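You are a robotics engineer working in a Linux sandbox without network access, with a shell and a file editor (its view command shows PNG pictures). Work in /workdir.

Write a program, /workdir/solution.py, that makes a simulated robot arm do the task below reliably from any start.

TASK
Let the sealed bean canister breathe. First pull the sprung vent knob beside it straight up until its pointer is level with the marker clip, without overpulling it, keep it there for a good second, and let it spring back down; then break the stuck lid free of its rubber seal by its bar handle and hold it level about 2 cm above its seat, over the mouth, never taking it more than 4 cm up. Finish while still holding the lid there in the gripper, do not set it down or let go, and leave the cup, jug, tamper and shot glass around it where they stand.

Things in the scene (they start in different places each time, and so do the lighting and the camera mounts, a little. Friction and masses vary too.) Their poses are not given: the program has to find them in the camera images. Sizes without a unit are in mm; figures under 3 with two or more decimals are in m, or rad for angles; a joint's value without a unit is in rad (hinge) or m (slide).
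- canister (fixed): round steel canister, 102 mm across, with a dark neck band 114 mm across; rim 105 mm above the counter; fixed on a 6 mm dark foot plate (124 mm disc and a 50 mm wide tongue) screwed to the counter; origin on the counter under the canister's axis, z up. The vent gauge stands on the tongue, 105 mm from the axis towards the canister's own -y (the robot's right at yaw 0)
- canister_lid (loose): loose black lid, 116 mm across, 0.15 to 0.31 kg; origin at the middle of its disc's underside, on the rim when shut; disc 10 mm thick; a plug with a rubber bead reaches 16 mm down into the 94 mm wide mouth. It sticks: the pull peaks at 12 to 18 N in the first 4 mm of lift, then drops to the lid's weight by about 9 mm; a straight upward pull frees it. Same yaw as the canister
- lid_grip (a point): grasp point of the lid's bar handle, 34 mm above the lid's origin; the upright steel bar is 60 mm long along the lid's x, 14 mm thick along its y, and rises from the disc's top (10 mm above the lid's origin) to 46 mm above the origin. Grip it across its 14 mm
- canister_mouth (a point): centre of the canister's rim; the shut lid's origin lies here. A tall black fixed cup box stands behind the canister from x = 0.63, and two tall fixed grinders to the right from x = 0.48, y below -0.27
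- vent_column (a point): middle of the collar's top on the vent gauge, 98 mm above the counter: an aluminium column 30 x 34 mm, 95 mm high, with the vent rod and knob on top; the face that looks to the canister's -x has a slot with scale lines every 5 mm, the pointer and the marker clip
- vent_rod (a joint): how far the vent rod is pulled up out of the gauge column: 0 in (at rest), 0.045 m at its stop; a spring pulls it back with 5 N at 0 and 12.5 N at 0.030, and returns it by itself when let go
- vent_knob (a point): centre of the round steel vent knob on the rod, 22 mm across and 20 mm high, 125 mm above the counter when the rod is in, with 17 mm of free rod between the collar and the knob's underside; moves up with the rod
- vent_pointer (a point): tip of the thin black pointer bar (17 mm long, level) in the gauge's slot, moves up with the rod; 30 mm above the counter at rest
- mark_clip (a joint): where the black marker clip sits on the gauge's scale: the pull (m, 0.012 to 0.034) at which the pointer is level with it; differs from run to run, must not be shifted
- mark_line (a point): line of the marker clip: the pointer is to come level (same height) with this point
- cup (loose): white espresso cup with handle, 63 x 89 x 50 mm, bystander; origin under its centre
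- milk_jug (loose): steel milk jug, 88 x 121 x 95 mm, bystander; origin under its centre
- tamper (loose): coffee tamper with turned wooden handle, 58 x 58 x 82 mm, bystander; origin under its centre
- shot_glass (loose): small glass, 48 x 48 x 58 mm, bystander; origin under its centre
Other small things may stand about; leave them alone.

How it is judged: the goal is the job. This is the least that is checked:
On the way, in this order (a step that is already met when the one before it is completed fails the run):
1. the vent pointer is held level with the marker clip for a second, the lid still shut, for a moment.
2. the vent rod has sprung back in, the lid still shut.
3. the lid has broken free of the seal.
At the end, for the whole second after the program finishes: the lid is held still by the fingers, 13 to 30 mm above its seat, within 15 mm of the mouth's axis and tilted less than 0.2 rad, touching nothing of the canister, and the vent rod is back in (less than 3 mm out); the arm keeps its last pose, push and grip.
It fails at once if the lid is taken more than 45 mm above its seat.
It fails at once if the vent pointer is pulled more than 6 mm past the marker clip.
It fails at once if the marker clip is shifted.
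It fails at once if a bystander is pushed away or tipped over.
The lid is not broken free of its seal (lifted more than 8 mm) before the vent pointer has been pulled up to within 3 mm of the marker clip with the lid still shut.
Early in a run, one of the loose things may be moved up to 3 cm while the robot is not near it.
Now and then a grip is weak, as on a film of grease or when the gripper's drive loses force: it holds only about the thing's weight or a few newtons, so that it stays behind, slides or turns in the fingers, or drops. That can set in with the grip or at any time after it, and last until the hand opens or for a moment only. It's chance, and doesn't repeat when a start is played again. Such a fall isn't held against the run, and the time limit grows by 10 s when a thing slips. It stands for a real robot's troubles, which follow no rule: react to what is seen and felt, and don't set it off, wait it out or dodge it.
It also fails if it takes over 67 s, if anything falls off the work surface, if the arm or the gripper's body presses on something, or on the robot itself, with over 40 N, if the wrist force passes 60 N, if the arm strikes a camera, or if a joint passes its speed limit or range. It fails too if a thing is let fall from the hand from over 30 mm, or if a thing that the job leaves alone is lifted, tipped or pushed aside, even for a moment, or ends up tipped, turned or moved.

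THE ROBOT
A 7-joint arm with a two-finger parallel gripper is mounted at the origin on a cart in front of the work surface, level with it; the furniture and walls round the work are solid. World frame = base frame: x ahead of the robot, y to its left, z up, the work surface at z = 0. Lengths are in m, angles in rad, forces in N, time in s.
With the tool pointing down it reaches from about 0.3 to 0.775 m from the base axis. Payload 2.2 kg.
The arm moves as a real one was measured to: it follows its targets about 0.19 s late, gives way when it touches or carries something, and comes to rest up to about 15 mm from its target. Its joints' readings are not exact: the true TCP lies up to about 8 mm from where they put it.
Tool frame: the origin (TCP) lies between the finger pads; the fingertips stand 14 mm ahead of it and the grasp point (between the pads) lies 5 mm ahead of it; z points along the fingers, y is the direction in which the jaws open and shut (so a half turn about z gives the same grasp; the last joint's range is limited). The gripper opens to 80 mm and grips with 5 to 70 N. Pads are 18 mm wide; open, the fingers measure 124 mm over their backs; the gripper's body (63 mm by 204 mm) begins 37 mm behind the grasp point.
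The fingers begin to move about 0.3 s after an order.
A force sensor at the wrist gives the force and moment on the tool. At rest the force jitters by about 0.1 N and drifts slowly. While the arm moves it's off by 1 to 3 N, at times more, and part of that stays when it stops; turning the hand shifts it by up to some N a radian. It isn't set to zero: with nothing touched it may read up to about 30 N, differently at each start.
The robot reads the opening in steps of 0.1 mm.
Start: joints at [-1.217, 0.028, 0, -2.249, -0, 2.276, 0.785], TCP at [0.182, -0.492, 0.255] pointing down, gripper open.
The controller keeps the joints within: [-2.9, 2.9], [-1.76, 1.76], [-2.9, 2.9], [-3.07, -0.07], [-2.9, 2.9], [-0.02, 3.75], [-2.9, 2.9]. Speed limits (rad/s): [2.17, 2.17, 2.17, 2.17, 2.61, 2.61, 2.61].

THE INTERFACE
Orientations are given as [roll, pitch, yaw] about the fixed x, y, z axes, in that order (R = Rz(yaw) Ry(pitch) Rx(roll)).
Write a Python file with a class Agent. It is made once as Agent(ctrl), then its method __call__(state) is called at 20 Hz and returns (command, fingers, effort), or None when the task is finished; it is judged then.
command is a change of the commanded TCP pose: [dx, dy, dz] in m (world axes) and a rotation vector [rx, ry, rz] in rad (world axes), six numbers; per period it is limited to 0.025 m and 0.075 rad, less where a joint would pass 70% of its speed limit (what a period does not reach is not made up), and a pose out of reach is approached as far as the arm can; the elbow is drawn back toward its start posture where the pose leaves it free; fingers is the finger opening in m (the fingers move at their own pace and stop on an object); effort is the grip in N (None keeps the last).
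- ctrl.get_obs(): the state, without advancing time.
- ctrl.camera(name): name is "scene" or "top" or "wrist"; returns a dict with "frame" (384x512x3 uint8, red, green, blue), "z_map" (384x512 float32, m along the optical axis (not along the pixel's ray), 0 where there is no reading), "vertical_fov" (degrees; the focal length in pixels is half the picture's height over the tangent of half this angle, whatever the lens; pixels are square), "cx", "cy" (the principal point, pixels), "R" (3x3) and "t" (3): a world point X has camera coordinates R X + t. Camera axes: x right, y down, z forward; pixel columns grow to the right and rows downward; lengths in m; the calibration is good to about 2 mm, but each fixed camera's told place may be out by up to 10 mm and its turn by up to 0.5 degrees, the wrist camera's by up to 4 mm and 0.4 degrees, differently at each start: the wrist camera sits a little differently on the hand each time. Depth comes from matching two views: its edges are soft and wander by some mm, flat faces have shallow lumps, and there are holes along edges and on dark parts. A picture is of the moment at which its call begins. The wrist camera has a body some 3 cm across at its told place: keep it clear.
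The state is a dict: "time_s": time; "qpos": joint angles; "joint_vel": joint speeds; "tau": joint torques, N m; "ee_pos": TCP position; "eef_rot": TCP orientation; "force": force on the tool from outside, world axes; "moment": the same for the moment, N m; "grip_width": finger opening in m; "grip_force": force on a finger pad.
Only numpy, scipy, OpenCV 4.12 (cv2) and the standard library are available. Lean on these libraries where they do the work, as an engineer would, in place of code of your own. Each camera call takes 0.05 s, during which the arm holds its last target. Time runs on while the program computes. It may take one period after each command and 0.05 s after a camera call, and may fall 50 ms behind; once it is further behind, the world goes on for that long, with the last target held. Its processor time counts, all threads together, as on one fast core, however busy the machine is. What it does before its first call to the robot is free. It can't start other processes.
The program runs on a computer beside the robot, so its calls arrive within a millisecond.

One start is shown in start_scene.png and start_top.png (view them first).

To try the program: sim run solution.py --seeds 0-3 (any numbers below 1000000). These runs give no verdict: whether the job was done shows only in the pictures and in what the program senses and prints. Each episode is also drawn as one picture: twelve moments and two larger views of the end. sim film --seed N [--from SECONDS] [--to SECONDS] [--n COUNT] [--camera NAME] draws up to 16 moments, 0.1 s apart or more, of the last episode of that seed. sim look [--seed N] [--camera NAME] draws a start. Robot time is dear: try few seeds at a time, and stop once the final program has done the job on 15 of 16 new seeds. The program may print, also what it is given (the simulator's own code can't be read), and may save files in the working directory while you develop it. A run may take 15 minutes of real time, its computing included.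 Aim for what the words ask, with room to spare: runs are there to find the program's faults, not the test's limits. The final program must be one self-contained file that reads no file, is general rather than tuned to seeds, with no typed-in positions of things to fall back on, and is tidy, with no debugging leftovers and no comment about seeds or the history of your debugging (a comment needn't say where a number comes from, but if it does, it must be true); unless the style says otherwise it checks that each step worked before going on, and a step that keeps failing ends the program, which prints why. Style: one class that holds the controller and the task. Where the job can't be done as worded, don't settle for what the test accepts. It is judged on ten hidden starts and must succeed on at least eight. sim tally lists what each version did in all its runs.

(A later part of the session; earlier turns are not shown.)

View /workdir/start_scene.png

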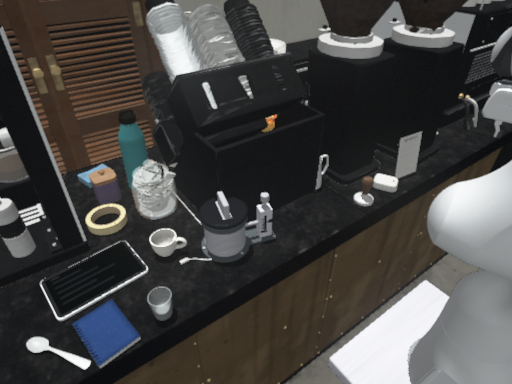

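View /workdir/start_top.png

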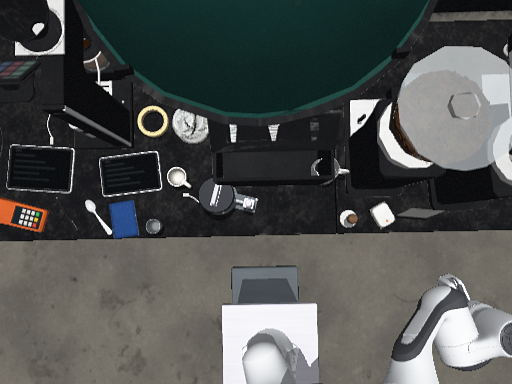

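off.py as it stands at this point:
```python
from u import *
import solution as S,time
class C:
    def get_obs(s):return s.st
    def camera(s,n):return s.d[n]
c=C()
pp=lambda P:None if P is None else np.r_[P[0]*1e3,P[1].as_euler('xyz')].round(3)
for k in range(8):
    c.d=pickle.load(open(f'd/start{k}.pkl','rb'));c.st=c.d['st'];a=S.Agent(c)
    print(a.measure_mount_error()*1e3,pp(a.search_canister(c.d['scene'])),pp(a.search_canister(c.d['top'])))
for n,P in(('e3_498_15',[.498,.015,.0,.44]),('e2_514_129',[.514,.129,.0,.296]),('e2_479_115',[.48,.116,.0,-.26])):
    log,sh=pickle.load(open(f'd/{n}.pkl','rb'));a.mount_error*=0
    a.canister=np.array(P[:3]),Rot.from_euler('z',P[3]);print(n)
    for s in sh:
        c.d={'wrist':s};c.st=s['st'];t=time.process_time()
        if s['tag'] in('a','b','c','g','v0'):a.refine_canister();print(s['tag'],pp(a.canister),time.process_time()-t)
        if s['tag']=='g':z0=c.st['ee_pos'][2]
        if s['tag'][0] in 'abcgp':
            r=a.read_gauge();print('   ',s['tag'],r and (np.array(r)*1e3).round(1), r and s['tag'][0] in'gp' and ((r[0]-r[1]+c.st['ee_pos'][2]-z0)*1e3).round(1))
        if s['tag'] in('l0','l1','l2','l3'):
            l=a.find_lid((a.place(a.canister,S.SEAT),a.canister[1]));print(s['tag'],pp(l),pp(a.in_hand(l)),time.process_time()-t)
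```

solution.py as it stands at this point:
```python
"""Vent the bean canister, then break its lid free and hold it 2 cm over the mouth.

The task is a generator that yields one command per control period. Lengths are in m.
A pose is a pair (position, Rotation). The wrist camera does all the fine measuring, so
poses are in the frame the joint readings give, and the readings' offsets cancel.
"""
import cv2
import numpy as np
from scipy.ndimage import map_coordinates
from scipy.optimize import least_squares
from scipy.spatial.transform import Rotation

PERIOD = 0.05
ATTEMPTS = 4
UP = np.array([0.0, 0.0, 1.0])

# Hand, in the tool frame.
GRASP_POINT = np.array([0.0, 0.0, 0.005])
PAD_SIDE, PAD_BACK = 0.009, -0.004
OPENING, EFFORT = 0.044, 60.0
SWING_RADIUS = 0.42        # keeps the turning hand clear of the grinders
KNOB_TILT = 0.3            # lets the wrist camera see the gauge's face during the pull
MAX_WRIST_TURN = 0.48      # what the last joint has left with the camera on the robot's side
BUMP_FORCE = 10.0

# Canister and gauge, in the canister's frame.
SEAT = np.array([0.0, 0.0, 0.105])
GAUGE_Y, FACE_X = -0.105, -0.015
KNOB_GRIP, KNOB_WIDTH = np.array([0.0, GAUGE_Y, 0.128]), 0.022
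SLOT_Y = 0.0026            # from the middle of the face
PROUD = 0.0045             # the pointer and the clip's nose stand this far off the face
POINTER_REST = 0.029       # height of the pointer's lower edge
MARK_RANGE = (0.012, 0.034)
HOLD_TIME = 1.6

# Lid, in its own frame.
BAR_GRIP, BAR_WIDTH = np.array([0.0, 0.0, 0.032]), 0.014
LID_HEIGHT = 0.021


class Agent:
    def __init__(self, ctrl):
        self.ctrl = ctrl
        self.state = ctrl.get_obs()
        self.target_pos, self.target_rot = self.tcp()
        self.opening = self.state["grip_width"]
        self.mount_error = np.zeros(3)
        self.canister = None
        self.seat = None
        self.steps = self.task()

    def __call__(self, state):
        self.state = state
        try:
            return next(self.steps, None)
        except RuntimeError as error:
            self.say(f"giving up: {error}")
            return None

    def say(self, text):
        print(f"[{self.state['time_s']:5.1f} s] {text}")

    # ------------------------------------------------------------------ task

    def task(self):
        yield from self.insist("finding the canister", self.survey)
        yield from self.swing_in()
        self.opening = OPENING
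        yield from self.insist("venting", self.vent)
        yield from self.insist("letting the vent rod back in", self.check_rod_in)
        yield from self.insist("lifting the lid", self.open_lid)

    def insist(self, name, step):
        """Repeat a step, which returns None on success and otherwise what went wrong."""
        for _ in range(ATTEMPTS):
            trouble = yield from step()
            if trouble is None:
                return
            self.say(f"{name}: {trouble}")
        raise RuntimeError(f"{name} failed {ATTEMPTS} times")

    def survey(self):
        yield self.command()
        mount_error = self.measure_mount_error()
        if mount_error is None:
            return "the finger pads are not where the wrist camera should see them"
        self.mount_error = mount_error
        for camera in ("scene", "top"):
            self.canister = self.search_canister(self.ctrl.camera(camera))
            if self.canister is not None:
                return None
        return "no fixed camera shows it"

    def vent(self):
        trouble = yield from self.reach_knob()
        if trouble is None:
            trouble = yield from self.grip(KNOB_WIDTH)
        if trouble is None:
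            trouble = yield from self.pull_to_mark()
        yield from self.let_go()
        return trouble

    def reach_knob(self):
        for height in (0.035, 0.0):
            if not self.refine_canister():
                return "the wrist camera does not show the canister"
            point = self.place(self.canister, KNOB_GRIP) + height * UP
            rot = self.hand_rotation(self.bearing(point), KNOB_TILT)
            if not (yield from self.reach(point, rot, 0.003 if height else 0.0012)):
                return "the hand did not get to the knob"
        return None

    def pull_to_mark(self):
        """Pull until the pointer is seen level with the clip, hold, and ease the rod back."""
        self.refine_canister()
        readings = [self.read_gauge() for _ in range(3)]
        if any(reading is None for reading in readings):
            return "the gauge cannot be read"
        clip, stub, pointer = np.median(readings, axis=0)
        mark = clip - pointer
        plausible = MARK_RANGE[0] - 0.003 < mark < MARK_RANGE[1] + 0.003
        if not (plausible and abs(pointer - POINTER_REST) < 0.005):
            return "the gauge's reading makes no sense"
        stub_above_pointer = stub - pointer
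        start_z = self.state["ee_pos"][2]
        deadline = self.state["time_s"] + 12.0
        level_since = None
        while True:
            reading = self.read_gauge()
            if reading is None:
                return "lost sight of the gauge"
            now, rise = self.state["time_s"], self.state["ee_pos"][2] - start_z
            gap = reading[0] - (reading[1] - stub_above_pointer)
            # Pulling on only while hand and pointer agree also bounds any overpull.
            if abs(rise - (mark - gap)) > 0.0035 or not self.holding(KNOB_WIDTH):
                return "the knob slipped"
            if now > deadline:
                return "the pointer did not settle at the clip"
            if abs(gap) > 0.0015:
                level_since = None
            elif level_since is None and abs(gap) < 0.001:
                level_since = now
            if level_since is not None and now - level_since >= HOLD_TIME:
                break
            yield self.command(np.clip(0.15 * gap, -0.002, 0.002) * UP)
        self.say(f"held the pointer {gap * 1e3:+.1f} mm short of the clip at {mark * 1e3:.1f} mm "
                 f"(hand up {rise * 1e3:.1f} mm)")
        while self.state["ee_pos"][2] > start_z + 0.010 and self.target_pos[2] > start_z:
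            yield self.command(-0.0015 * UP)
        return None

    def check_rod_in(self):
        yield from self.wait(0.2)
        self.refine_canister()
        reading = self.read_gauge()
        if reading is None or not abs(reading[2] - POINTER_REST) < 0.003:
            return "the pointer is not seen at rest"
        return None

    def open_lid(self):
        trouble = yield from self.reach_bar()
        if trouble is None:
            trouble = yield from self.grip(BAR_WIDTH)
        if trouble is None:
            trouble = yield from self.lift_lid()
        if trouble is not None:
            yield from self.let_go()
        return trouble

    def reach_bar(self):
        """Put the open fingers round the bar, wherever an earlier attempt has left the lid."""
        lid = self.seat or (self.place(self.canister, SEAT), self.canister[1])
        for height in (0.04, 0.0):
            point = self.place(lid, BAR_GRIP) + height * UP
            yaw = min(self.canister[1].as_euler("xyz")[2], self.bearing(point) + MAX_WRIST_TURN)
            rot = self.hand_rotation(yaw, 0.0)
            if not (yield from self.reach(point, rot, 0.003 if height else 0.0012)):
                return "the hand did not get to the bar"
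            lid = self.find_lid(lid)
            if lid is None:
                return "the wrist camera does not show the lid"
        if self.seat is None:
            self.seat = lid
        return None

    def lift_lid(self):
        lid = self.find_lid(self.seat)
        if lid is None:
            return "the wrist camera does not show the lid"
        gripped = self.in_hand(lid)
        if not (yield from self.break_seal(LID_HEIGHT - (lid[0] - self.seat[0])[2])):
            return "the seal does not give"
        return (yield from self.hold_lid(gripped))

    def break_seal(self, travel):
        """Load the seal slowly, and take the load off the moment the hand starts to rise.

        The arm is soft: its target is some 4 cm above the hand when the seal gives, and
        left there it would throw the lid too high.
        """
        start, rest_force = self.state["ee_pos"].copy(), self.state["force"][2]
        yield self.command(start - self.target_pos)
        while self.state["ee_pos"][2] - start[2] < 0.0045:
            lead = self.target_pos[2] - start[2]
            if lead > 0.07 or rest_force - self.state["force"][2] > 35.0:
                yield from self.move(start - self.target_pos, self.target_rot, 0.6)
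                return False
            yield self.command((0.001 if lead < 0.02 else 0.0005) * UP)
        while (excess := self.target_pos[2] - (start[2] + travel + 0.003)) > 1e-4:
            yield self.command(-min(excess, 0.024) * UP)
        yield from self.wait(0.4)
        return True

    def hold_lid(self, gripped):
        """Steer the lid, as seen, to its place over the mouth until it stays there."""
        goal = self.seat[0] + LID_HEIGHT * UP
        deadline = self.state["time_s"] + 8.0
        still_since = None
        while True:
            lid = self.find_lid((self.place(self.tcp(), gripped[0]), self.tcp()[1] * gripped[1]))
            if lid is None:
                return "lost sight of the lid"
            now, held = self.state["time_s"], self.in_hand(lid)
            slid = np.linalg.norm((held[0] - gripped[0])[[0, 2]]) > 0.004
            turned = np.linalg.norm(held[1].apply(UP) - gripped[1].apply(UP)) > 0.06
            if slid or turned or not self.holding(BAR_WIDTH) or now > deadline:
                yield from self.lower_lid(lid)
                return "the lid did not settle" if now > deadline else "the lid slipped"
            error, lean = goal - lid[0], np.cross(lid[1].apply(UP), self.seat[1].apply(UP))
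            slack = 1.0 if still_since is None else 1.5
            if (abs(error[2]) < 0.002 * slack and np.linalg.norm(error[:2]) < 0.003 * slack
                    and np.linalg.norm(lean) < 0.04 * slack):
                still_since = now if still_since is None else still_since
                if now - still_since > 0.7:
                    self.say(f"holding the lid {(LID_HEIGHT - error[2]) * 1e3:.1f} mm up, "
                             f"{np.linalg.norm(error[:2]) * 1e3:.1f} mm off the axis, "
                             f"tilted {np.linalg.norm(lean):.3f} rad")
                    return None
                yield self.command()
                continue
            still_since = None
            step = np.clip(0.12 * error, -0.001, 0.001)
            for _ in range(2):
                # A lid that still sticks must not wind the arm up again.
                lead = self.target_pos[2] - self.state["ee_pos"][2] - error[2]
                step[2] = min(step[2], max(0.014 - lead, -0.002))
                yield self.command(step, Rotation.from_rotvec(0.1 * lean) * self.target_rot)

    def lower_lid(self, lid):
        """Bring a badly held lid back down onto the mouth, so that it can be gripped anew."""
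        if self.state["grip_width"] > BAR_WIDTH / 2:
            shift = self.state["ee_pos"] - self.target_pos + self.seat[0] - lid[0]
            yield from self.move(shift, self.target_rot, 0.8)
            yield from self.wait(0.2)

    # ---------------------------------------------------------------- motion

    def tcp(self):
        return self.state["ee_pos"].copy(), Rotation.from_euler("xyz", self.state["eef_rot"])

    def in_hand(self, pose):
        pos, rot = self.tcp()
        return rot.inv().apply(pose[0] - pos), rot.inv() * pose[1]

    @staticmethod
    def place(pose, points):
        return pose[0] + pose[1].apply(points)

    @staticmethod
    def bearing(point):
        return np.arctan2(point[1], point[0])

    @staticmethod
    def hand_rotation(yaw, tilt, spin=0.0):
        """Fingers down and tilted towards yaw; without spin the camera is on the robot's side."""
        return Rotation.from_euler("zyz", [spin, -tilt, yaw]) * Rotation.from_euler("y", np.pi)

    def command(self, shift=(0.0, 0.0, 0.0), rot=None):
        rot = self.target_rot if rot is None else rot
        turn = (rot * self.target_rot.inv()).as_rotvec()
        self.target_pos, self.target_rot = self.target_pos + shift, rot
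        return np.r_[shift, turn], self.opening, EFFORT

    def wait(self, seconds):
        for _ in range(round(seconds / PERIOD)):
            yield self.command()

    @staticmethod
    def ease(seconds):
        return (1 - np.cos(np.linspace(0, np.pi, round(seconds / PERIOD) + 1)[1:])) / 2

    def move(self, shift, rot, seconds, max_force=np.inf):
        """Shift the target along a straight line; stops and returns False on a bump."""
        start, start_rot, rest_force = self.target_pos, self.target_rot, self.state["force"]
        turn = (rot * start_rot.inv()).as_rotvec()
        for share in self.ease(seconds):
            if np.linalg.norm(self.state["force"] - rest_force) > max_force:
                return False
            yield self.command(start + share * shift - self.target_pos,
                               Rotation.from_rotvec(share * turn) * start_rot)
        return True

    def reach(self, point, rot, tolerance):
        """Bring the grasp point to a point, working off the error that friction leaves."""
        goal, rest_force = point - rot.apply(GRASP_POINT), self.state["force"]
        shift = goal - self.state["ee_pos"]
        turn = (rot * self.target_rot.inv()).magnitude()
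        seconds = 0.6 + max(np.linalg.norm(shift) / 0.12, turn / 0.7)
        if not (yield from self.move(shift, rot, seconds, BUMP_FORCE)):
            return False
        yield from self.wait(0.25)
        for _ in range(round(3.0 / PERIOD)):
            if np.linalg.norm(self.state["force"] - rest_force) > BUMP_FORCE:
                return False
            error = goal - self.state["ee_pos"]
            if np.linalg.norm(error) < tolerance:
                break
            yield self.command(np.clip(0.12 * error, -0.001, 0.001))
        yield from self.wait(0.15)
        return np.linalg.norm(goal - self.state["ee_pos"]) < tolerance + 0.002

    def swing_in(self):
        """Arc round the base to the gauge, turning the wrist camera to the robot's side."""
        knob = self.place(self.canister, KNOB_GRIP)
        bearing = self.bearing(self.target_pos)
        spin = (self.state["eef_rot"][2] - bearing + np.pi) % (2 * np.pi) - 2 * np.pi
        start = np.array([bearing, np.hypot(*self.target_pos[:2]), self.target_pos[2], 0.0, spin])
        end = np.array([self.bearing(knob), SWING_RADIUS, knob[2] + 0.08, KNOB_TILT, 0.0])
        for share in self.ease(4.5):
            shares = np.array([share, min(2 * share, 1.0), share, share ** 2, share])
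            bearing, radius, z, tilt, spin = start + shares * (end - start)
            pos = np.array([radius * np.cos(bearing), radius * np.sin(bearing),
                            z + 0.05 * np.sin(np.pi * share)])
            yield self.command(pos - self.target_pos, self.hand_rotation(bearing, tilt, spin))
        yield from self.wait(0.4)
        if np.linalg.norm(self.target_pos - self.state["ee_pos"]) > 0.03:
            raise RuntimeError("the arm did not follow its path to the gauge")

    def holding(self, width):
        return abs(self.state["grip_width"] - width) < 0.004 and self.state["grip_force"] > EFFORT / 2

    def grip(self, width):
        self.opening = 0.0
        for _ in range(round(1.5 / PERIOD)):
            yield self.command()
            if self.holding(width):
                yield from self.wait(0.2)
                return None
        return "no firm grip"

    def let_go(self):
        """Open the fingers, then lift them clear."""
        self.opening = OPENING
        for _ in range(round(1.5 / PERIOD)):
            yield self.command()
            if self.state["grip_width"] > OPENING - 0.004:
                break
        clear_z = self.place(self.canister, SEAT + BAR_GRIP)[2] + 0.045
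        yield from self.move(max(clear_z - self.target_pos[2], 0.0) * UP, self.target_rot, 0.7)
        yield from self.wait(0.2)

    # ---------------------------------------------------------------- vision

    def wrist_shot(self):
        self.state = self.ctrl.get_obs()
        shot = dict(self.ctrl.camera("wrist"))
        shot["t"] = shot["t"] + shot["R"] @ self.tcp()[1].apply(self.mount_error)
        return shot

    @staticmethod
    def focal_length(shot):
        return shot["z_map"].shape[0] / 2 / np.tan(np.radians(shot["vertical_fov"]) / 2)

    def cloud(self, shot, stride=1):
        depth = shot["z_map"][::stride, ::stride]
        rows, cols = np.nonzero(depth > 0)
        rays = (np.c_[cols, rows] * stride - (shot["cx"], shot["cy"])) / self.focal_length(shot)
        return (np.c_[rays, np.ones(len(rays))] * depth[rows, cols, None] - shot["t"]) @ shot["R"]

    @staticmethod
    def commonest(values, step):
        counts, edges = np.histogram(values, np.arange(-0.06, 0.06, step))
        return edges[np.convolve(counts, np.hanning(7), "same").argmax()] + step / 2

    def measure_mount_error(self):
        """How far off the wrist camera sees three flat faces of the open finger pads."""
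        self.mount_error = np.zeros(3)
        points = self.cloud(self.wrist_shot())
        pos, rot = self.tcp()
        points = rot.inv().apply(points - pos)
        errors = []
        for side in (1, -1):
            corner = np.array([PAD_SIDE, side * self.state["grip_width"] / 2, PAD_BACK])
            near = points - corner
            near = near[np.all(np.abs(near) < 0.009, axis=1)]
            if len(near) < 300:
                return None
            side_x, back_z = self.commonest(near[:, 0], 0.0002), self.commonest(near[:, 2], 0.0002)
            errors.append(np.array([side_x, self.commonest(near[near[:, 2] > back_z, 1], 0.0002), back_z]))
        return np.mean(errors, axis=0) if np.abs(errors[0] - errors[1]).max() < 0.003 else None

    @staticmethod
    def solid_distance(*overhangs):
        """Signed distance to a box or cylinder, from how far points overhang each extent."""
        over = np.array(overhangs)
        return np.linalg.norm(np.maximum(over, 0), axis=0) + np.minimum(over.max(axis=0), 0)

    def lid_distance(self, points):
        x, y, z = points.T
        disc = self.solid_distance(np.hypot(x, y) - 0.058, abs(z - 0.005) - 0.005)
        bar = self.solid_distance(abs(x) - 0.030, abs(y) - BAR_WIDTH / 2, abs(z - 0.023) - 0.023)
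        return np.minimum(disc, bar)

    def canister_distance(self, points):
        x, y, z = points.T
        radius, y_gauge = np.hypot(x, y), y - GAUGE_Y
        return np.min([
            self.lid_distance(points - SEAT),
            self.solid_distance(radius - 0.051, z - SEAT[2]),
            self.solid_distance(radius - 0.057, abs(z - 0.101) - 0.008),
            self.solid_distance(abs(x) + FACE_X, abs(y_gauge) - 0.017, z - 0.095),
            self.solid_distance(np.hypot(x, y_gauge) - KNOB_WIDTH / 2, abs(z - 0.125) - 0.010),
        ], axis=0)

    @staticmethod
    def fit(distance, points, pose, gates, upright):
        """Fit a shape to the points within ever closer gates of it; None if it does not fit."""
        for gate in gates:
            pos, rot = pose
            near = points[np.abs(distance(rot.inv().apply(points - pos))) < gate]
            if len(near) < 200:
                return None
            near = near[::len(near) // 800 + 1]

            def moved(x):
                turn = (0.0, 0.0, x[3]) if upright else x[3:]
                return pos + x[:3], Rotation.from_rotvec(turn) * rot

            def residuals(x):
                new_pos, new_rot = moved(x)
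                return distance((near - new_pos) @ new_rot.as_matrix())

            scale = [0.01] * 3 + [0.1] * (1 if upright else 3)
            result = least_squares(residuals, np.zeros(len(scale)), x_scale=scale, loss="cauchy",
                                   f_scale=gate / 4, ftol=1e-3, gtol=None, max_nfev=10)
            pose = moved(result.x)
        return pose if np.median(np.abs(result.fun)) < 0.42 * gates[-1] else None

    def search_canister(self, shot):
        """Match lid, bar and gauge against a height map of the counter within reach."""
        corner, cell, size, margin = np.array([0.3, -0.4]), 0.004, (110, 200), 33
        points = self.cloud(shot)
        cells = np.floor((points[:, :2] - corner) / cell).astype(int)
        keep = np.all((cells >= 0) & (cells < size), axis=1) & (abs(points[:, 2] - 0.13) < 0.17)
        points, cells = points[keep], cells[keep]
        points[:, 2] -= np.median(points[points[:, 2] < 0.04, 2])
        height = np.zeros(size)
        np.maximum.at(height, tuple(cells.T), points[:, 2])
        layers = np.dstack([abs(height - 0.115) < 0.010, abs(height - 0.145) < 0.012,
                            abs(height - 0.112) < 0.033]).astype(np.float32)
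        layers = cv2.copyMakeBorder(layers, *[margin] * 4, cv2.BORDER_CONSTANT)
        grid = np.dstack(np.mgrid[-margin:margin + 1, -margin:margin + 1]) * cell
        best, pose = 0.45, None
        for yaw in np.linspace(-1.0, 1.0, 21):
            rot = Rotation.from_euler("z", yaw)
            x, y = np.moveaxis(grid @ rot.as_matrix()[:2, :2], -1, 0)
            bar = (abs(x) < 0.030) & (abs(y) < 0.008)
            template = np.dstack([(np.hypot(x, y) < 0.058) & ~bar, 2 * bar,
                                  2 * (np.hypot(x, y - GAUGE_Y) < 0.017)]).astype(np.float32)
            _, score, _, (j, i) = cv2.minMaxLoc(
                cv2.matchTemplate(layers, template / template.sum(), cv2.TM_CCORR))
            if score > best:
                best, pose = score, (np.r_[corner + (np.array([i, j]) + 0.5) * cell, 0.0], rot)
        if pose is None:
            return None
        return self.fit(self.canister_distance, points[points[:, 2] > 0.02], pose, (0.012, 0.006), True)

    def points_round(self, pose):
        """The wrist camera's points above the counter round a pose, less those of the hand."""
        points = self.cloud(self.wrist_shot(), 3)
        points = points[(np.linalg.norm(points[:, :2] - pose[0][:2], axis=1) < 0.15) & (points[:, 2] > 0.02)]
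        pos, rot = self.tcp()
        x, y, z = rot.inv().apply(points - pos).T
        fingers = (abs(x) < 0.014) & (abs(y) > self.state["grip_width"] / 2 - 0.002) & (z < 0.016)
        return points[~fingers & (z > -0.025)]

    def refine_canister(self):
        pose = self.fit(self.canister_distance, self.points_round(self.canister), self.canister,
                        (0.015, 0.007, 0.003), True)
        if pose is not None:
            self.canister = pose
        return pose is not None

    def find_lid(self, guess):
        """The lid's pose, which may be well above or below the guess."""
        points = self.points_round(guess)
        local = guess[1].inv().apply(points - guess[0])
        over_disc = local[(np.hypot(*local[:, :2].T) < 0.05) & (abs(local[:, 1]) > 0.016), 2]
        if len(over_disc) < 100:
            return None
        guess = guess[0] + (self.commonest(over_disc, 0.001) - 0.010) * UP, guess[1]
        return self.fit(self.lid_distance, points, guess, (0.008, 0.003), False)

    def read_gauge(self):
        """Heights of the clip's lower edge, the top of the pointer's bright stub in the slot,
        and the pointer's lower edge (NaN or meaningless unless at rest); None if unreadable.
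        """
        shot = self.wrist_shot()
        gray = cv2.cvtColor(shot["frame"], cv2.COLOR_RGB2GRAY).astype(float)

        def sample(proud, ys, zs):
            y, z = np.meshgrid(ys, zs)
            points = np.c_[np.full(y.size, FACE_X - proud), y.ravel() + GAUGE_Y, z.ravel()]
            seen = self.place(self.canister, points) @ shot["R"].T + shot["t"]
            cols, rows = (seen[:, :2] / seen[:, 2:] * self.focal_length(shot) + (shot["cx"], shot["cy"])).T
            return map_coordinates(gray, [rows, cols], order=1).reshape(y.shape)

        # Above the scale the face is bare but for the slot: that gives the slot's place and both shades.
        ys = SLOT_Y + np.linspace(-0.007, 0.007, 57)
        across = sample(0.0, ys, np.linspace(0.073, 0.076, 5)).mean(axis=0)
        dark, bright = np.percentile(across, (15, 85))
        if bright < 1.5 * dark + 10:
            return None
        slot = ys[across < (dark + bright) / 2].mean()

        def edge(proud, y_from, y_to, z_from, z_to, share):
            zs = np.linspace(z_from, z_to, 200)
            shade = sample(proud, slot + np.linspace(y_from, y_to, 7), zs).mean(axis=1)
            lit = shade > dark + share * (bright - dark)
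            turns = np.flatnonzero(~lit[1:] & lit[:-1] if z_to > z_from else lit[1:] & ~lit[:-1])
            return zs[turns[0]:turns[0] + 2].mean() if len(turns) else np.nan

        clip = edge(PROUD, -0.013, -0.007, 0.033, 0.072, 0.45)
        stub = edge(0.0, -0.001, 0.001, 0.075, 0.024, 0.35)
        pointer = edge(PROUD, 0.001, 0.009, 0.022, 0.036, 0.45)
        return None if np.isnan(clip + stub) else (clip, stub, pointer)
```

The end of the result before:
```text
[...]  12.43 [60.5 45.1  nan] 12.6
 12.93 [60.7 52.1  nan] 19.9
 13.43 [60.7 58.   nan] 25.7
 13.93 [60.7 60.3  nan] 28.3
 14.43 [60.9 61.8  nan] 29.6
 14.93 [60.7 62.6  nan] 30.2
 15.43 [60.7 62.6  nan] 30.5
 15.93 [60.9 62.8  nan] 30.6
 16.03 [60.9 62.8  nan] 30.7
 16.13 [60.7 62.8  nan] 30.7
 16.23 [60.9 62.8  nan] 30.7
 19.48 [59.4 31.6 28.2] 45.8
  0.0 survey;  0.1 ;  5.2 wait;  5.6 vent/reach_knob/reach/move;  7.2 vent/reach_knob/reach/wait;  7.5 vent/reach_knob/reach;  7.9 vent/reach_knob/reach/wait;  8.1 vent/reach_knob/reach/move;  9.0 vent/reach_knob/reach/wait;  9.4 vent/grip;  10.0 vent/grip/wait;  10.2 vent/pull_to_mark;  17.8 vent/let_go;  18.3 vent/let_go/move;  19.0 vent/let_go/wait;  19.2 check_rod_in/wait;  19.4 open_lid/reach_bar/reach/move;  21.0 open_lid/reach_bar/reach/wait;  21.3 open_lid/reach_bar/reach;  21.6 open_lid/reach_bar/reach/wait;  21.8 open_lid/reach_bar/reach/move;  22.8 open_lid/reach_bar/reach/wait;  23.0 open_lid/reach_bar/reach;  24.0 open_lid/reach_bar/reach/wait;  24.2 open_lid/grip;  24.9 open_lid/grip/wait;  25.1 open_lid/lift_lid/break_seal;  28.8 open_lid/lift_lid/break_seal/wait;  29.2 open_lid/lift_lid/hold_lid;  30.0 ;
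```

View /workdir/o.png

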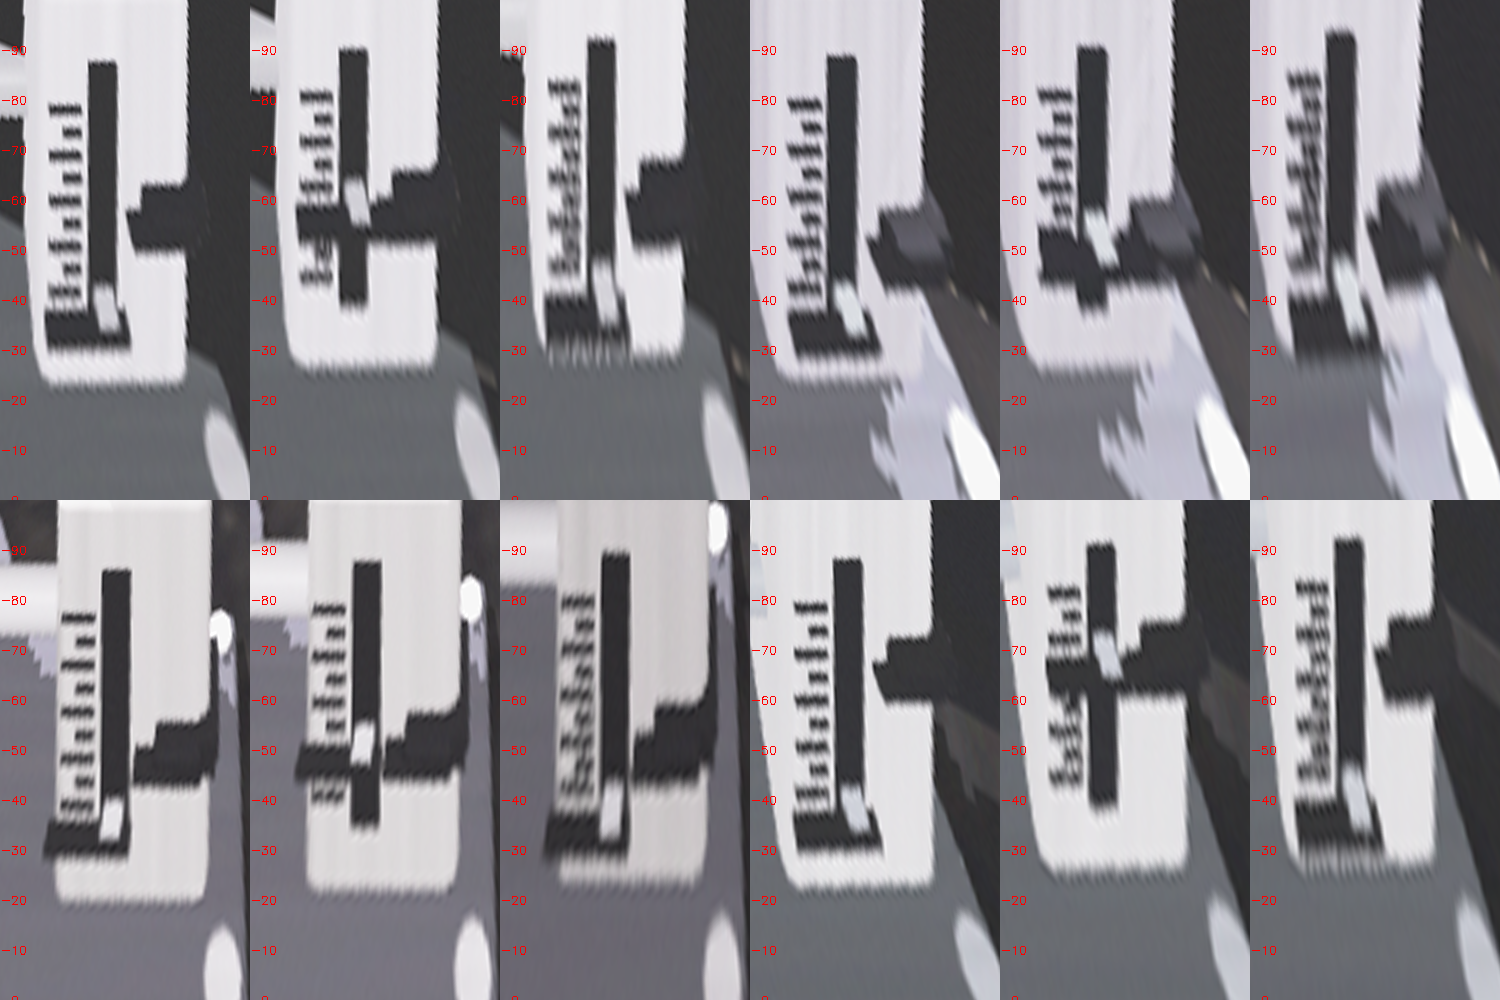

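```bash
cd /workdir; python3 - <<'E'
s=open('solution.py').read()
def rep(a,b):
    global s
    assert s.count(a)==1,a
    s=s.replace(a,b)
rep('''POINTER_REST = 0.029       # height of the pointer's lower edge
''','''POINTER_REST = 0.029       # height of the pointer's lower edge
STUB_TOP = 0.0022          # the bright stub that carries the pointer ends this far above that edge
''')
rep('''        clip, stub, pointer = np.median(readings, axis=0)
        mark = clip - pointer
''','''        clip, pointer = np.median(readings, axis=0)
        mark = self.mark = clip - pointer
''')
rep("        stub_above_pointer = stub - pointer\n","")
rep("reading[0] - (reading[1] - stub_above_pointer)","reading[0] - reading[1]")
rep("        self.seat = None\n","        self.mark = None\n        self.seat = None\n")
rep("not abs(reading[2] - POINTER_REST) < 0.003:","reading[0] - reading[1] < self.mark - 0.0025:")
a=s.index('        """Heights of the clip');b=s.index("        shot = self.wrist_shot()\n        gray")
s=s[:a]+'        """Heights of the lower edges of the clip\'s nose and of the pointer; None if unreadable."""\n'+s[b:]
rep('''        pointer = edge(PROUD, 0.001, 0.009, 0.022, 0.036, 0.45)
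''','')
rep("(clip, stub, pointer)","(clip, stub - STUB_TOP)")
rep("LID_HEIGHT = 0.021","LID_HEIGHT = 0.0215")
rep("travel + 0.003","travel + 0.004")
rep("abs(error[2]) < 0.002 * slack","abs(error[2]) < 0.0015 * slack")
open('solution.py','w').write(s)
E
cat > inj.txt <<'E'

_B=Agent
class Agent(_B):
    """test-only fault injection; the grip force reading is masked as with grease"""
    def __call__(s,st):
        if not hasattr(s,'done'): s.done={};s.until=-1;s.mode=None
        if s.mode: st=dict(st,grip_force=60.)
        o=_B.__call__(s,st)
        if o is None: return o
        tag=s.log[-1]['tag'];t=st['time_s']
        for i,(where,delay,mode,dur) in enumerate(FAULTS):
            if i and s.done.get(i-1) is not True: break
            if where in tag and s.done.get(i) is not True and s.mode is None:
                s.done.setdefault(i,t)
                if t-s.done[i]>=delay: s.done[i]=True;s.mode=mode;s.until=t+dur;print('INJECT',round(t,1),where,mode)
        if s.mode and (t>s.until or o[1]>0): s.mode=None
        if s.mode=='weak': return o[0],o[1],5.
        if s.mode=='gap': return o[0],st['grip_width']+.0015 if t<s.until else 0,5.
        return o
    def holding(s,w): return abs(s.state['grip_width']-w)<.004 if s.mode else _B.holding(s,w)
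E
(cat solution.py wrap.txt inj.txt; echo "FAULTS=[('pull_to_mark',1,'weak',9),('break_seal',0,'weak',9),('hold_lid',0,'gap',.4)]") > t1.py
(cat solution.py wrap.txt inj.txt; echo "FAULTS=[('pull_to_mark',3,'gap',.15),('break_seal/wait',0,'gap',.15)]") > t2.py
sim run t1.py --seeds 41,27; sim run t2.py --seeds 1,2
```

```text
seed 41: stopped at 57.88 s: the program stopped with an error, or used up its computing time (57.88 s, 0.33 s of it while the program computed)
  peaks (forces smoothed over 0.04 s; joint_speed as a share of its limit): {'wrist_N': 23.17, 'joint_speed': 0.42}
  printed:
    Traceback (most recent call last):
      File "/workdir/t1.py", line 566, in __call__
        o=_B.__call__(s,st)
      File "/workdir/t1.py", line 551, in __call__
        pickle.dump((s.log,s.shots,s.ev),open('d/'+n+'.pkl','wb'))
        ~~~~~~~~~~~^^^^^^^^^^^^^^^^^^^^^^^^^^^^^^^^^^^^^^^^^^^^^^^
    OSError: [Errno 27] File too large
    INJECT 11.2 pull_to_mark weak
    [ 14.1 s] venting: the knob slipped
    [ 23.8 s] held the pointer +0.2 mm short of the clip at 19.7 mm (hand up 21.0 mm)
    INJECT 32.3 break_seal weak
    [ 37.3 s] lifting the lid: the lid slipped
    INJECT 46.5 hold_lid gap
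    [ 49.5 s] lifting the lid: the lid slipped
    [ 57.8 s] holding the lid 20.7 mm up, 1.1 mm off the axis, tilted 0.010 rad
    r_522_130 yaw 0.30 lid peak 24.8 q4 -2.82 q6 2.97 q7 -2.38
seed 27: stopped at 56.94 s: the program stopped with an error, or used up its computing time (56.94 s, 0.34 s of it while the program computed)
  peaks (forces smoothed over 0.04 s; joint_speed as a share of its limit): {'wrist_N': 18.3, 'joint_speed': 0.42}
  printed:
    Traceback (most recent call last):
      File "/workdir/t1.py", line 566, in __call__
        o=_B.__call__(s,st)
      File "/workdir/t1.py", line 551, in __call__
        pickle.dump((s.log,s.shots,s.ev),open('d/'+n+'.pkl','wb'))
        ~~~~~~~~~~~^^^^^^^^^^^^^^^^^^^^^^^^^^^^^^^^^^^^^^^^^^^^^^^
    OSError: [Errno 27] File too large
    INJECT 12.0 pull_to_mark weak
    [ 14.6 s] venting: the knob slipped
    [ 23.7 s] held the pointer +0.2 mm short of the clip at 13.1 mm (hand up 13.8 mm)
    INJECT 32.2 break_seal weak
    [ 36.9 s] lifting the lid: the lid slipped
    INJECT 45.1 hold_lid gap
    [ 48.2 s] lifting the lid: the lid slipped
    [ 56.9 s] holding the lid 20.8 mm up, 0.8 mm off the axis, tilted 0.002 rad
    r_498_8 yaw 0.40 lid peak 24.1 q4 -2.82 q6 2.98 q7 -2.73
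seed 27 drawn, picture: /workdir/pics/film_19_27.png
seed 41 drawn, picture: /workdir/pics/film_19_41.png
2 run
seed 1: stopped at 49.16 s: the program stopped with an error, or used up its computing time (49.16 s, 0.31 s of it while the program computed)
  peaks (forces smoothed over 0.04 s; joint_speed as a share of its limit): {'wrist_N': 21.43, 'joint_speed': 0.42}
  printed:
    Traceback (most recent call last):
      File "/workdir/t2.py", line 566, in __call__
        o=_B.__call__(s,st)
      File "/workdir/t2.py", line 551, in __call__
        pickle.dump((s.log,s.shots,s.ev),open('d/'+n+'.pkl','wb'))
        ~~~~~~~~~~~^^^^^^^^^^^^^^^^^^^^^^^^^^^^^^^^^^^^^^^^^^^^^^^
    OSError: [Errno 27] File too large
    INJECT 13.0 pull_to_mark gap
    [ 14.7 s] venting: the knob slipped
    [ 25.2 s] held the pointer +0.1 mm short of the clip at 31.1 mm (hand up 32.4 mm)
    INJECT 38.0 break_seal/wait gap
    [ 41.0 s] lifting the lid: the lid slipped
    [ 49.1 s] holding the lid 20.9 mm up, 0.2 mm off the axis, tilted 0.004 rad
    r_504_134 yaw 0.28 lid peak 25.7 q4 -2.82 q6 3.00 q7 -2.35
seed 2: stopped at 49.95 s: the program stopped with an error, or used up its computing time (49.95 s, 0.35 s of it while the program computed)
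  peaks (forces smoothed over 0.04 s; joint_speed as a share of its limit): {'wrist_N': 21.69, 'joint_speed': 0.42}
  printed:
    Traceback (most recent call last):
      File "/workdir/t2.py", line 566, in __call__
        o=_B.__call__(s,st)
      File "/workdir/t2.py", line 551, in __call__
        pickle.dump((s.log,s.shots,s.ev),open('d/'+n+'.pkl','wb'))
        ~~~~~~~~~~~^^^^^^^^^^^^^^^^^^^^^^^^^^^^^^^^^^^^^^^^^^^^^^^
    OSError: [Errno 27] File too large
    INJECT 13.7 pull_to_mark gap
    [ 15.3 s] venting: the knob slipped
    [ 25.9 s] held the pointer +0.0 mm short of the clip at 32.4 mm (hand up 33.6 mm)
    INJECT 38.6 break_seal/wait gap
    [ 41.8 s] lifting the lid: the lid slipped
    [ 49.9 s] holding the lid 22.9 mm up, 1.9 mm off the axis, tilted 0.013 rad
    r_515_-3 yaw -0.12 lid peak 24.9 q4 -2.82 q6 3.02 q7 -2.35
seed 1 drawn, picture: /workdir/pics/film_21_1.png
seed 2 drawn, picture: /workdir/pics/film_21_2.png
2 run
```

```bash
cd /workdir; rm -f d/r_*; sim film --seed 27 --from 44 --to 57 --n 16 --camera scene
```

View /workdir/pics/film_19_27.png

```text
picture: /workdir/pics/part_0_27.png
```

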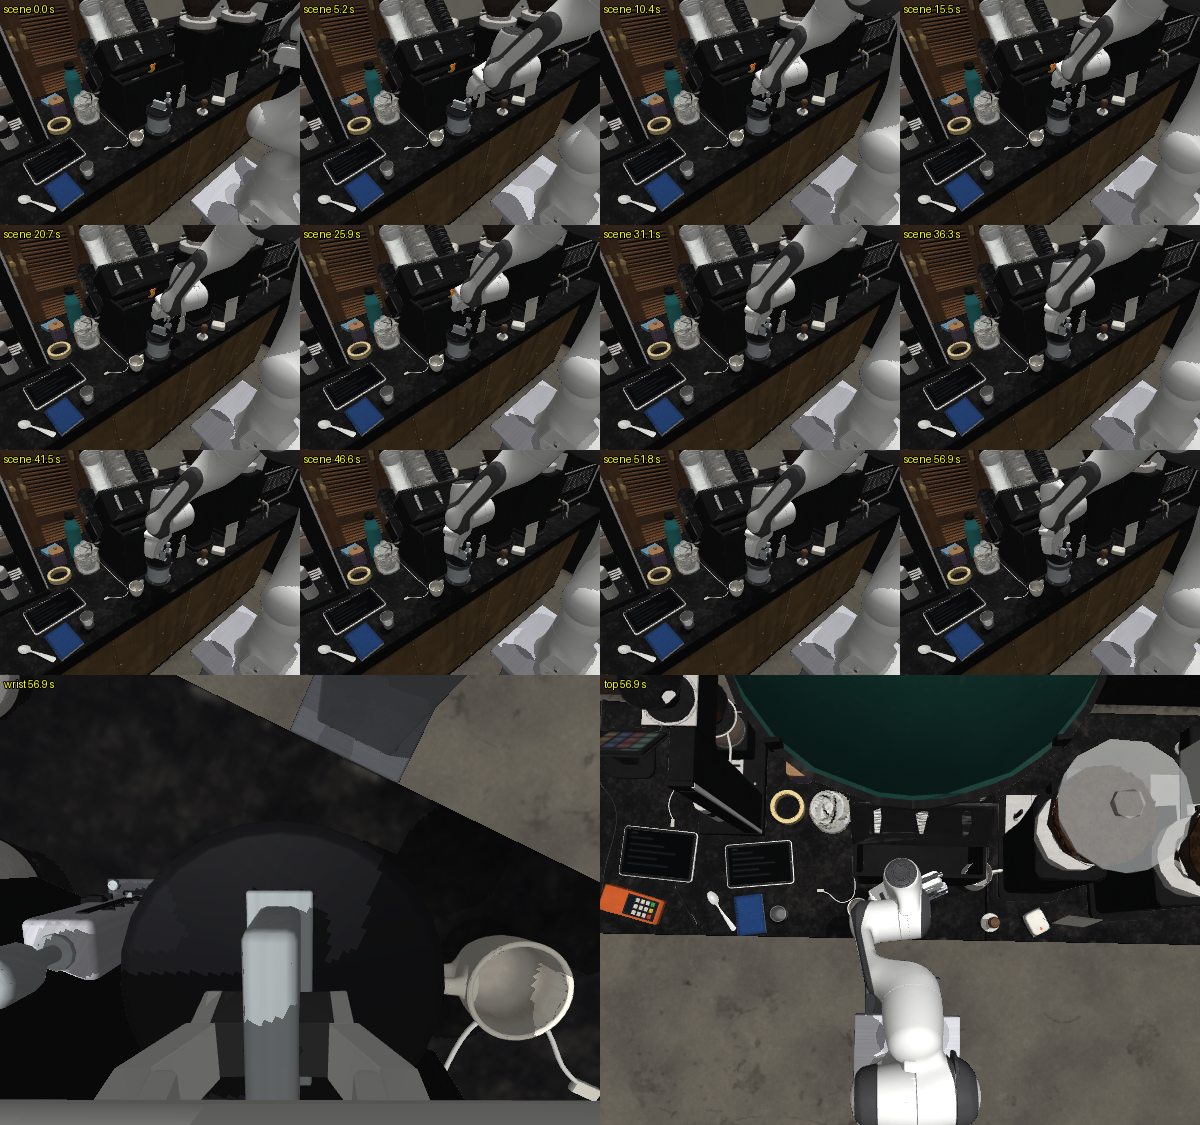

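```bash
cd /workdir; python3 - <<'E'
s=open('solution.py').read()
def rep(a,b):
    global s
    assert s.count(a)==1,a
    s=s.replace(a,b)
rep('''        yield from self.wait(0.4)
        return True
''','''        yield from self.wait(0.4)
        self.say(f"the pull on the lid ended with the hand {(self.state['ee_pos'][2] - start[2]) * 1e3:.1f} mm up")
        return True
''')
rep('''        self.say(f"held the pointer {gap * 1e3:+.1f} mm short of the clip at {mark * 1e3:.1f} mm "
                 f"(hand up {rise * 1e3:.1f} mm)")''','''        self.say(f"held the pointer at {(mark - gap) * 1e3:.1f} mm, clip at {mark * 1e3:.1f} mm, "
                 f"hand {rise * 1e3:.1f} mm up")''')
rep("poses are in the frame the joint readings give, and the readings' offsets cancel.","poses are in the frame the joint readings give, and the readings' offsets mostly cancel.")
open('solution.py','w').write(s)
E
sim run solution.py --seeds 100-103; sim run solution.py --seeds 104-107
```

```text
seed 100: ran (30.62 s, 0.27 s of it while the program computed)
  peaks (forces smoothed over 0.04 s; joint_speed as a share of its limit): {'wrist_N': 20.69, 'joint_speed': 0.42}
  printed:
    [ 15.3 s] held the pointer at 26.7 mm, clip at 26.7 mm, hand 27.8 mm up
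    [ 28.0 s] the pull on the lid ended with the hand 22.4 mm up
    [ 29.3 s] holding the lid 21.1 mm up, 1.3 mm off the axis, tilted 0.008 rad
seed 101: ran (33.22 s, 0.27 s of it while the program computed)
  peaks (forces smoothed over 0.04 s; joint_speed as a share of its limit): {'wrist_N': 20.69, 'joint_speed': 0.42}
  printed:
    [ 17.8 s] held the pointer at 32.8 mm, clip at 32.8 mm, hand 34.1 mm up
    [ 30.9 s] the pull on the lid ended with the hand 22.7 mm up
    [ 31.9 s] holding the lid 22.3 mm up, 2.0 mm off the axis, tilted 0.010 rad
seed 102: ran (28.63 s, 0.23 s of it while the program computed)
  peaks (forces smoothed over 0.04 s; joint_speed as a share of its limit): {'wrist_N': 18.9, 'joint_speed': 0.41}
  printed:
    [ 14.2 s] held the pointer at 13.5 mm, clip at 13.7 mm, hand 14.3 mm up
    [ 26.0 s] the pull on the lid ended with the hand 21.3 mm up
    [ 27.3 s] holding the lid 20.8 mm up, 2.4 mm off the axis, tilted 0.011 rad
seed 103: ran (30.37 s, 0.23 s of it while the program computed)
  peaks (forces smoothed over 0.04 s; joint_speed as a share of its limit): {'wrist_N': 17.51, 'joint_speed': 0.42}
  printed:
    [ 14.9 s] held the pointer at 21.4 mm, clip at 21.5 mm, hand 22.5 mm up
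    [ 26.7 s] the pull on the lid ended with the hand 19.3 mm up
    [ 29.0 s] holding the lid 21.4 mm up, 1.1 mm off the axis, tilted 0.003 rad
seed 100 drawn, picture: /workdir/pics/film_25_100.png
seed 101 drawn, picture: /workdir/pics/film_25_101.png
seed 102 drawn, picture: /workdir/pics/film_25_102.png
seed 103 drawn, picture: /workdir/pics/film_25_103.png
4 run
seed 104: ran (30.86 s, 0.26 s of it while the program computed)
  peaks (forces smoothed over 0.04 s; joint_speed as a share of its limit): {'wrist_N': 21.09, 'joint_speed': 0.42}
  printed:
    [ 15.9 s] held the pointer at 27.8 mm, clip at 27.8 mm, hand 28.5 mm up
    [ 28.7 s] the pull on the lid ended with the hand 22.0 mm up
    [ 29.5 s] holding the lid 21.9 mm up, 2.6 mm off the axis, tilted 0.007 rad
seed 105: ran (29.4 s, 0.3 s of it while the program computed)
  peaks (forces smoothed over 0.04 s; joint_speed as a share of its limit): {'wrist_N': 20.58, 'joint_speed': 0.41}
  printed:
    [ 14.6 s] held the pointer at 17.8 mm, clip at 17.8 mm, hand 18.4 mm up
    [ 26.8 s] the pull on the lid ended with the hand 21.1 mm up
    [ 28.1 s] holding the lid 20.2 mm up, 1.9 mm off the axis, tilted 0.006 rad
seed 106: ran (30.72 s, 0.22 s of it while the program computed)
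  peaks (forces smoothed over 0.04 s; joint_speed as a share of its limit): {'wrist_N': 20.64, 'joint_speed': 0.42}
  printed:
    [ 15.8 s] held the pointer at 24.8 mm, clip at 24.8 mm, hand 25.3 mm up
    [ 28.3 s] the pull on the lid ended with the hand 22.0 mm up
    [ 29.4 s] holding the lid 21.5 mm up, 2.7 mm off the axis, tilted 0.011 rad
seed 107: ran (30.49 s, 0.24 s of it while the program computed)
  peaks (forces smoothed over 0.04 s; joint_speed as a share of its limit): {'wrist_N': 2.82, 'joint_speed': 0.42}
  printed:
    [ 11.8 s] venting: the gauge cannot be read
    [ 17.5 s] venting: the gauge cannot be read
    [ 23.3 s] venting: the gauge cannot be read
    [ 29.2 s] venting: the gauge cannot be read
    [ 29.2 s] giving up: venting failed 4 times
seed 104 drawn, picture: /workdir/pics/film_29_104.png
seed 105 drawn, picture: /workdir/pics/film_29_105.png
seed 106 drawn, picture: /workdir/pics/film_29_106.png
seed 107 drawn, picture: /workdir/pics/film_29_107.png
4 run
```

```bash
cd /workdir; sim film --seed 107 --from 5 --to 12 --n 6 --camera wrist
```

View /workdir/pics/film_29_107.png

View /workdir/pics/part_1_107.png

```text
picture: /workdir/pics/part_1_107.png
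```

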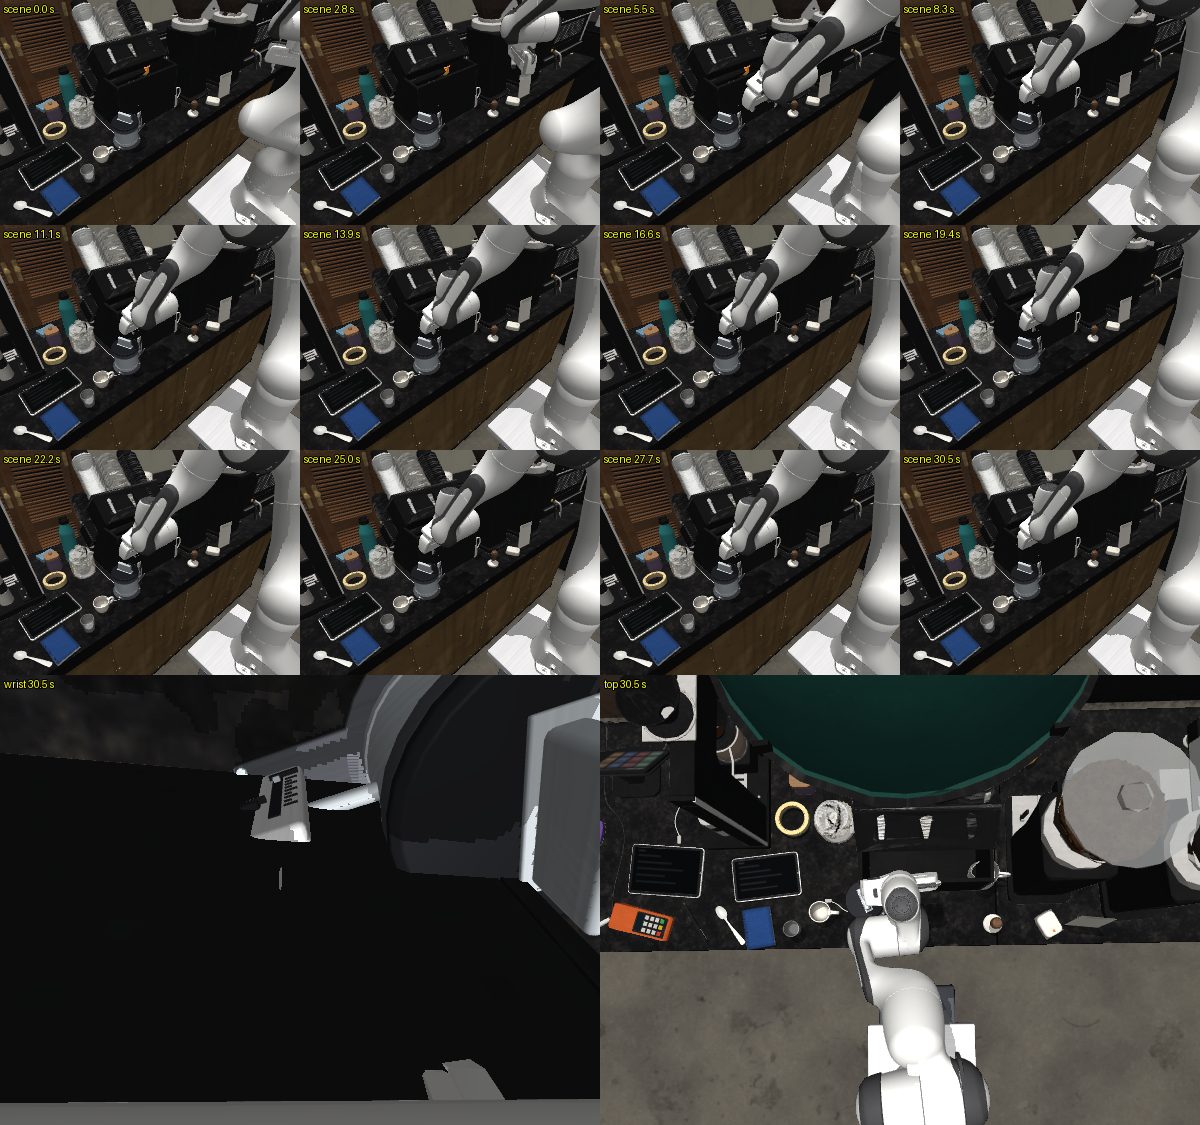

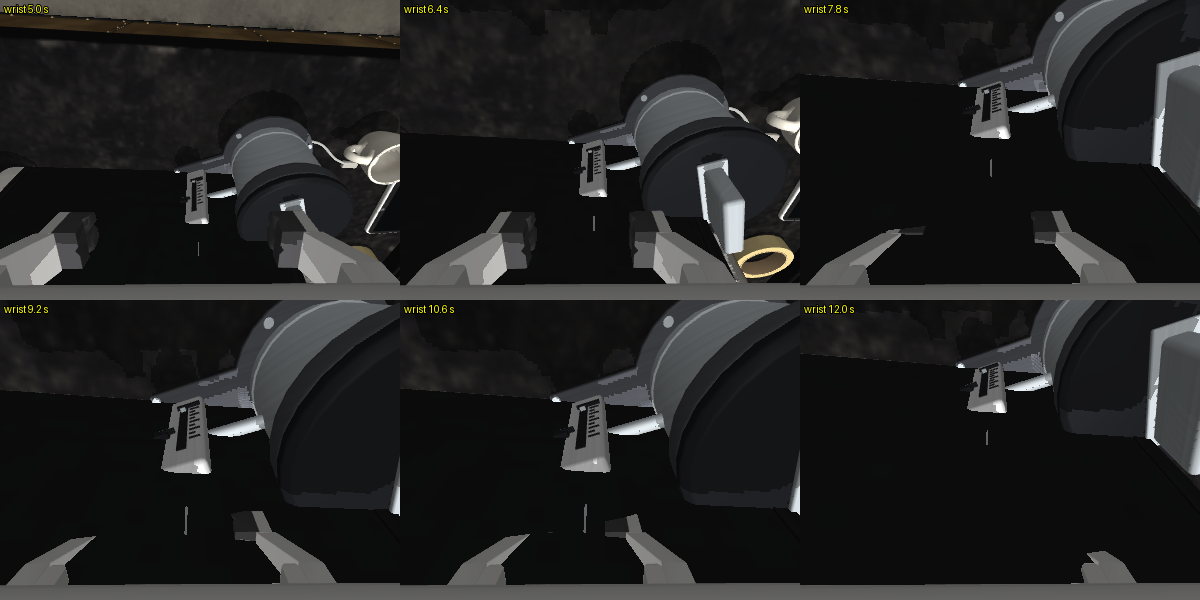

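```bash
cd /workdir; python3 - <<'E'
s=open('solution.py').read()
a=s.index("        def edge(proud, y_from")
s=s[:a]+'''        def shade(proud, ys, zs):
            return (sample(proud, slot + ys, zs) - dark) / (bright - dark)

        # Down the slot to the stub.
        zs = np.linspace(0.075, 0.024, 200)
        lit = shade(0.0, np.linspace(-0.001, 0.001, 7), zs).mean(axis=1) > 0.35
        if lit[0] or not lit.any():
            return None
        pointer = zs[lit.argmax()] - STUB_TOP

        # Up the face to the clip's nose, on those lines that have bare face behind them.
        zs = np.linspace(0.033, 0.072, 200)
        edges = []
        for line in shade(PROUD, np.linspace(-0.012, -0.0055, 14), zs).T:
            black = np.maximum.accumulate(line > 0.7) & (line < 0.45)
            if black.any():
                edges.append(zs[black.argmax()])
        if len(edges) < 2:
            return None
        return np.median(edges), pointer
'''
open('solution.py','w').write(s)
w=open('wrap.txt').read()
w=w.replace("s.shots.append(dict(s.last,tag='l'));","").replace("s.shots.append(dict(s.last,tag='g'));","s.shots.append(dict(s.last,tag='g'));s.shots=s.shots[:2]+s.shots[2:][-8:];")
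open('wrap.txt','w').write(w)
o=open('off.py').read().replace("r[0]-r[1]+","r[0]-r[1]+");open('off.py','w').write(o)
E
OMP_NUM_THREADS=1 python3 off.py | grep '^ '; cat solution.py wrap.txt > t.py; sim run t.py --seeds 107
```

```text
    a [42.1 30. ] False
    a [49.7 30.5] False
    b [50.4 30.3] False
    c [49.7 29.7] False
    g [49.7 29.7] 19.9
    p0 [49.7 29.7] 19.9
    p1 [49.7 29.7] 20.0
    p2 [49.9 30. ] 19.9
    p3 [49.9 30. ] 20.0
    p4 [50.1 30.3] 20.0
    p5 [50.2 30.3] 20.2
    p6 [50.4 31. ] 20.2
    p7 [50.4 33.3] 20.3
    p8 [50.6 35.6] 20.3
    p9 [50.6 37.7] 20.5
    p10 [50.7 39.7] 20.7
    p11 [50.8 42. ] 20.7
    a [43.2 29.2] False
    b [43.2 28.5] False
    c [43.2 29. ] False
    g [43.2 29. ] 14.2
    p0 [43.2 29. ] 14.2
    p1 [43.2 29. ] 14.3
    p2 [43.4 29.2] 14.2
    p3 [43.4 29.2] 14.3
    p4 [43.6 29.5] 14.3
    p5 [43.8 30.3] 14.4
    p6 [44.  32.6] 14.7
    p7 [44.  34.9] 14.6
    p8 [44.2 37.2] 14.8
    p9 [44.2 39.5] 14.8
    p10 [44.2 41.8] 14.7
seed 107: ran (32.09 s, 0.19 s of it while the program computed)
  peaks (forces smoothed over 0.04 s; joint_speed as a share of its limit): {'wrist_N': 21.51, 'joint_speed': 0.42}
  printed:
    [ 16.2 s] held the pointer at 30.2 mm, clip at 30.4 mm, hand 31.2 mm up
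    [ 29.5 s] the pull on the lid ended with the hand 23.5 mm up
    [ 30.7 s] holding the lid 22.3 mm up, 0.7 mm off the axis, tilted 0.007 rad
    r_520_149 yaw 0.38 lid peak 26.0 q4 -2.82 q6 2.96 q7 -2.41
seed 107 drawn, picture: /workdir/pics/film_30_107.png
1 run
```

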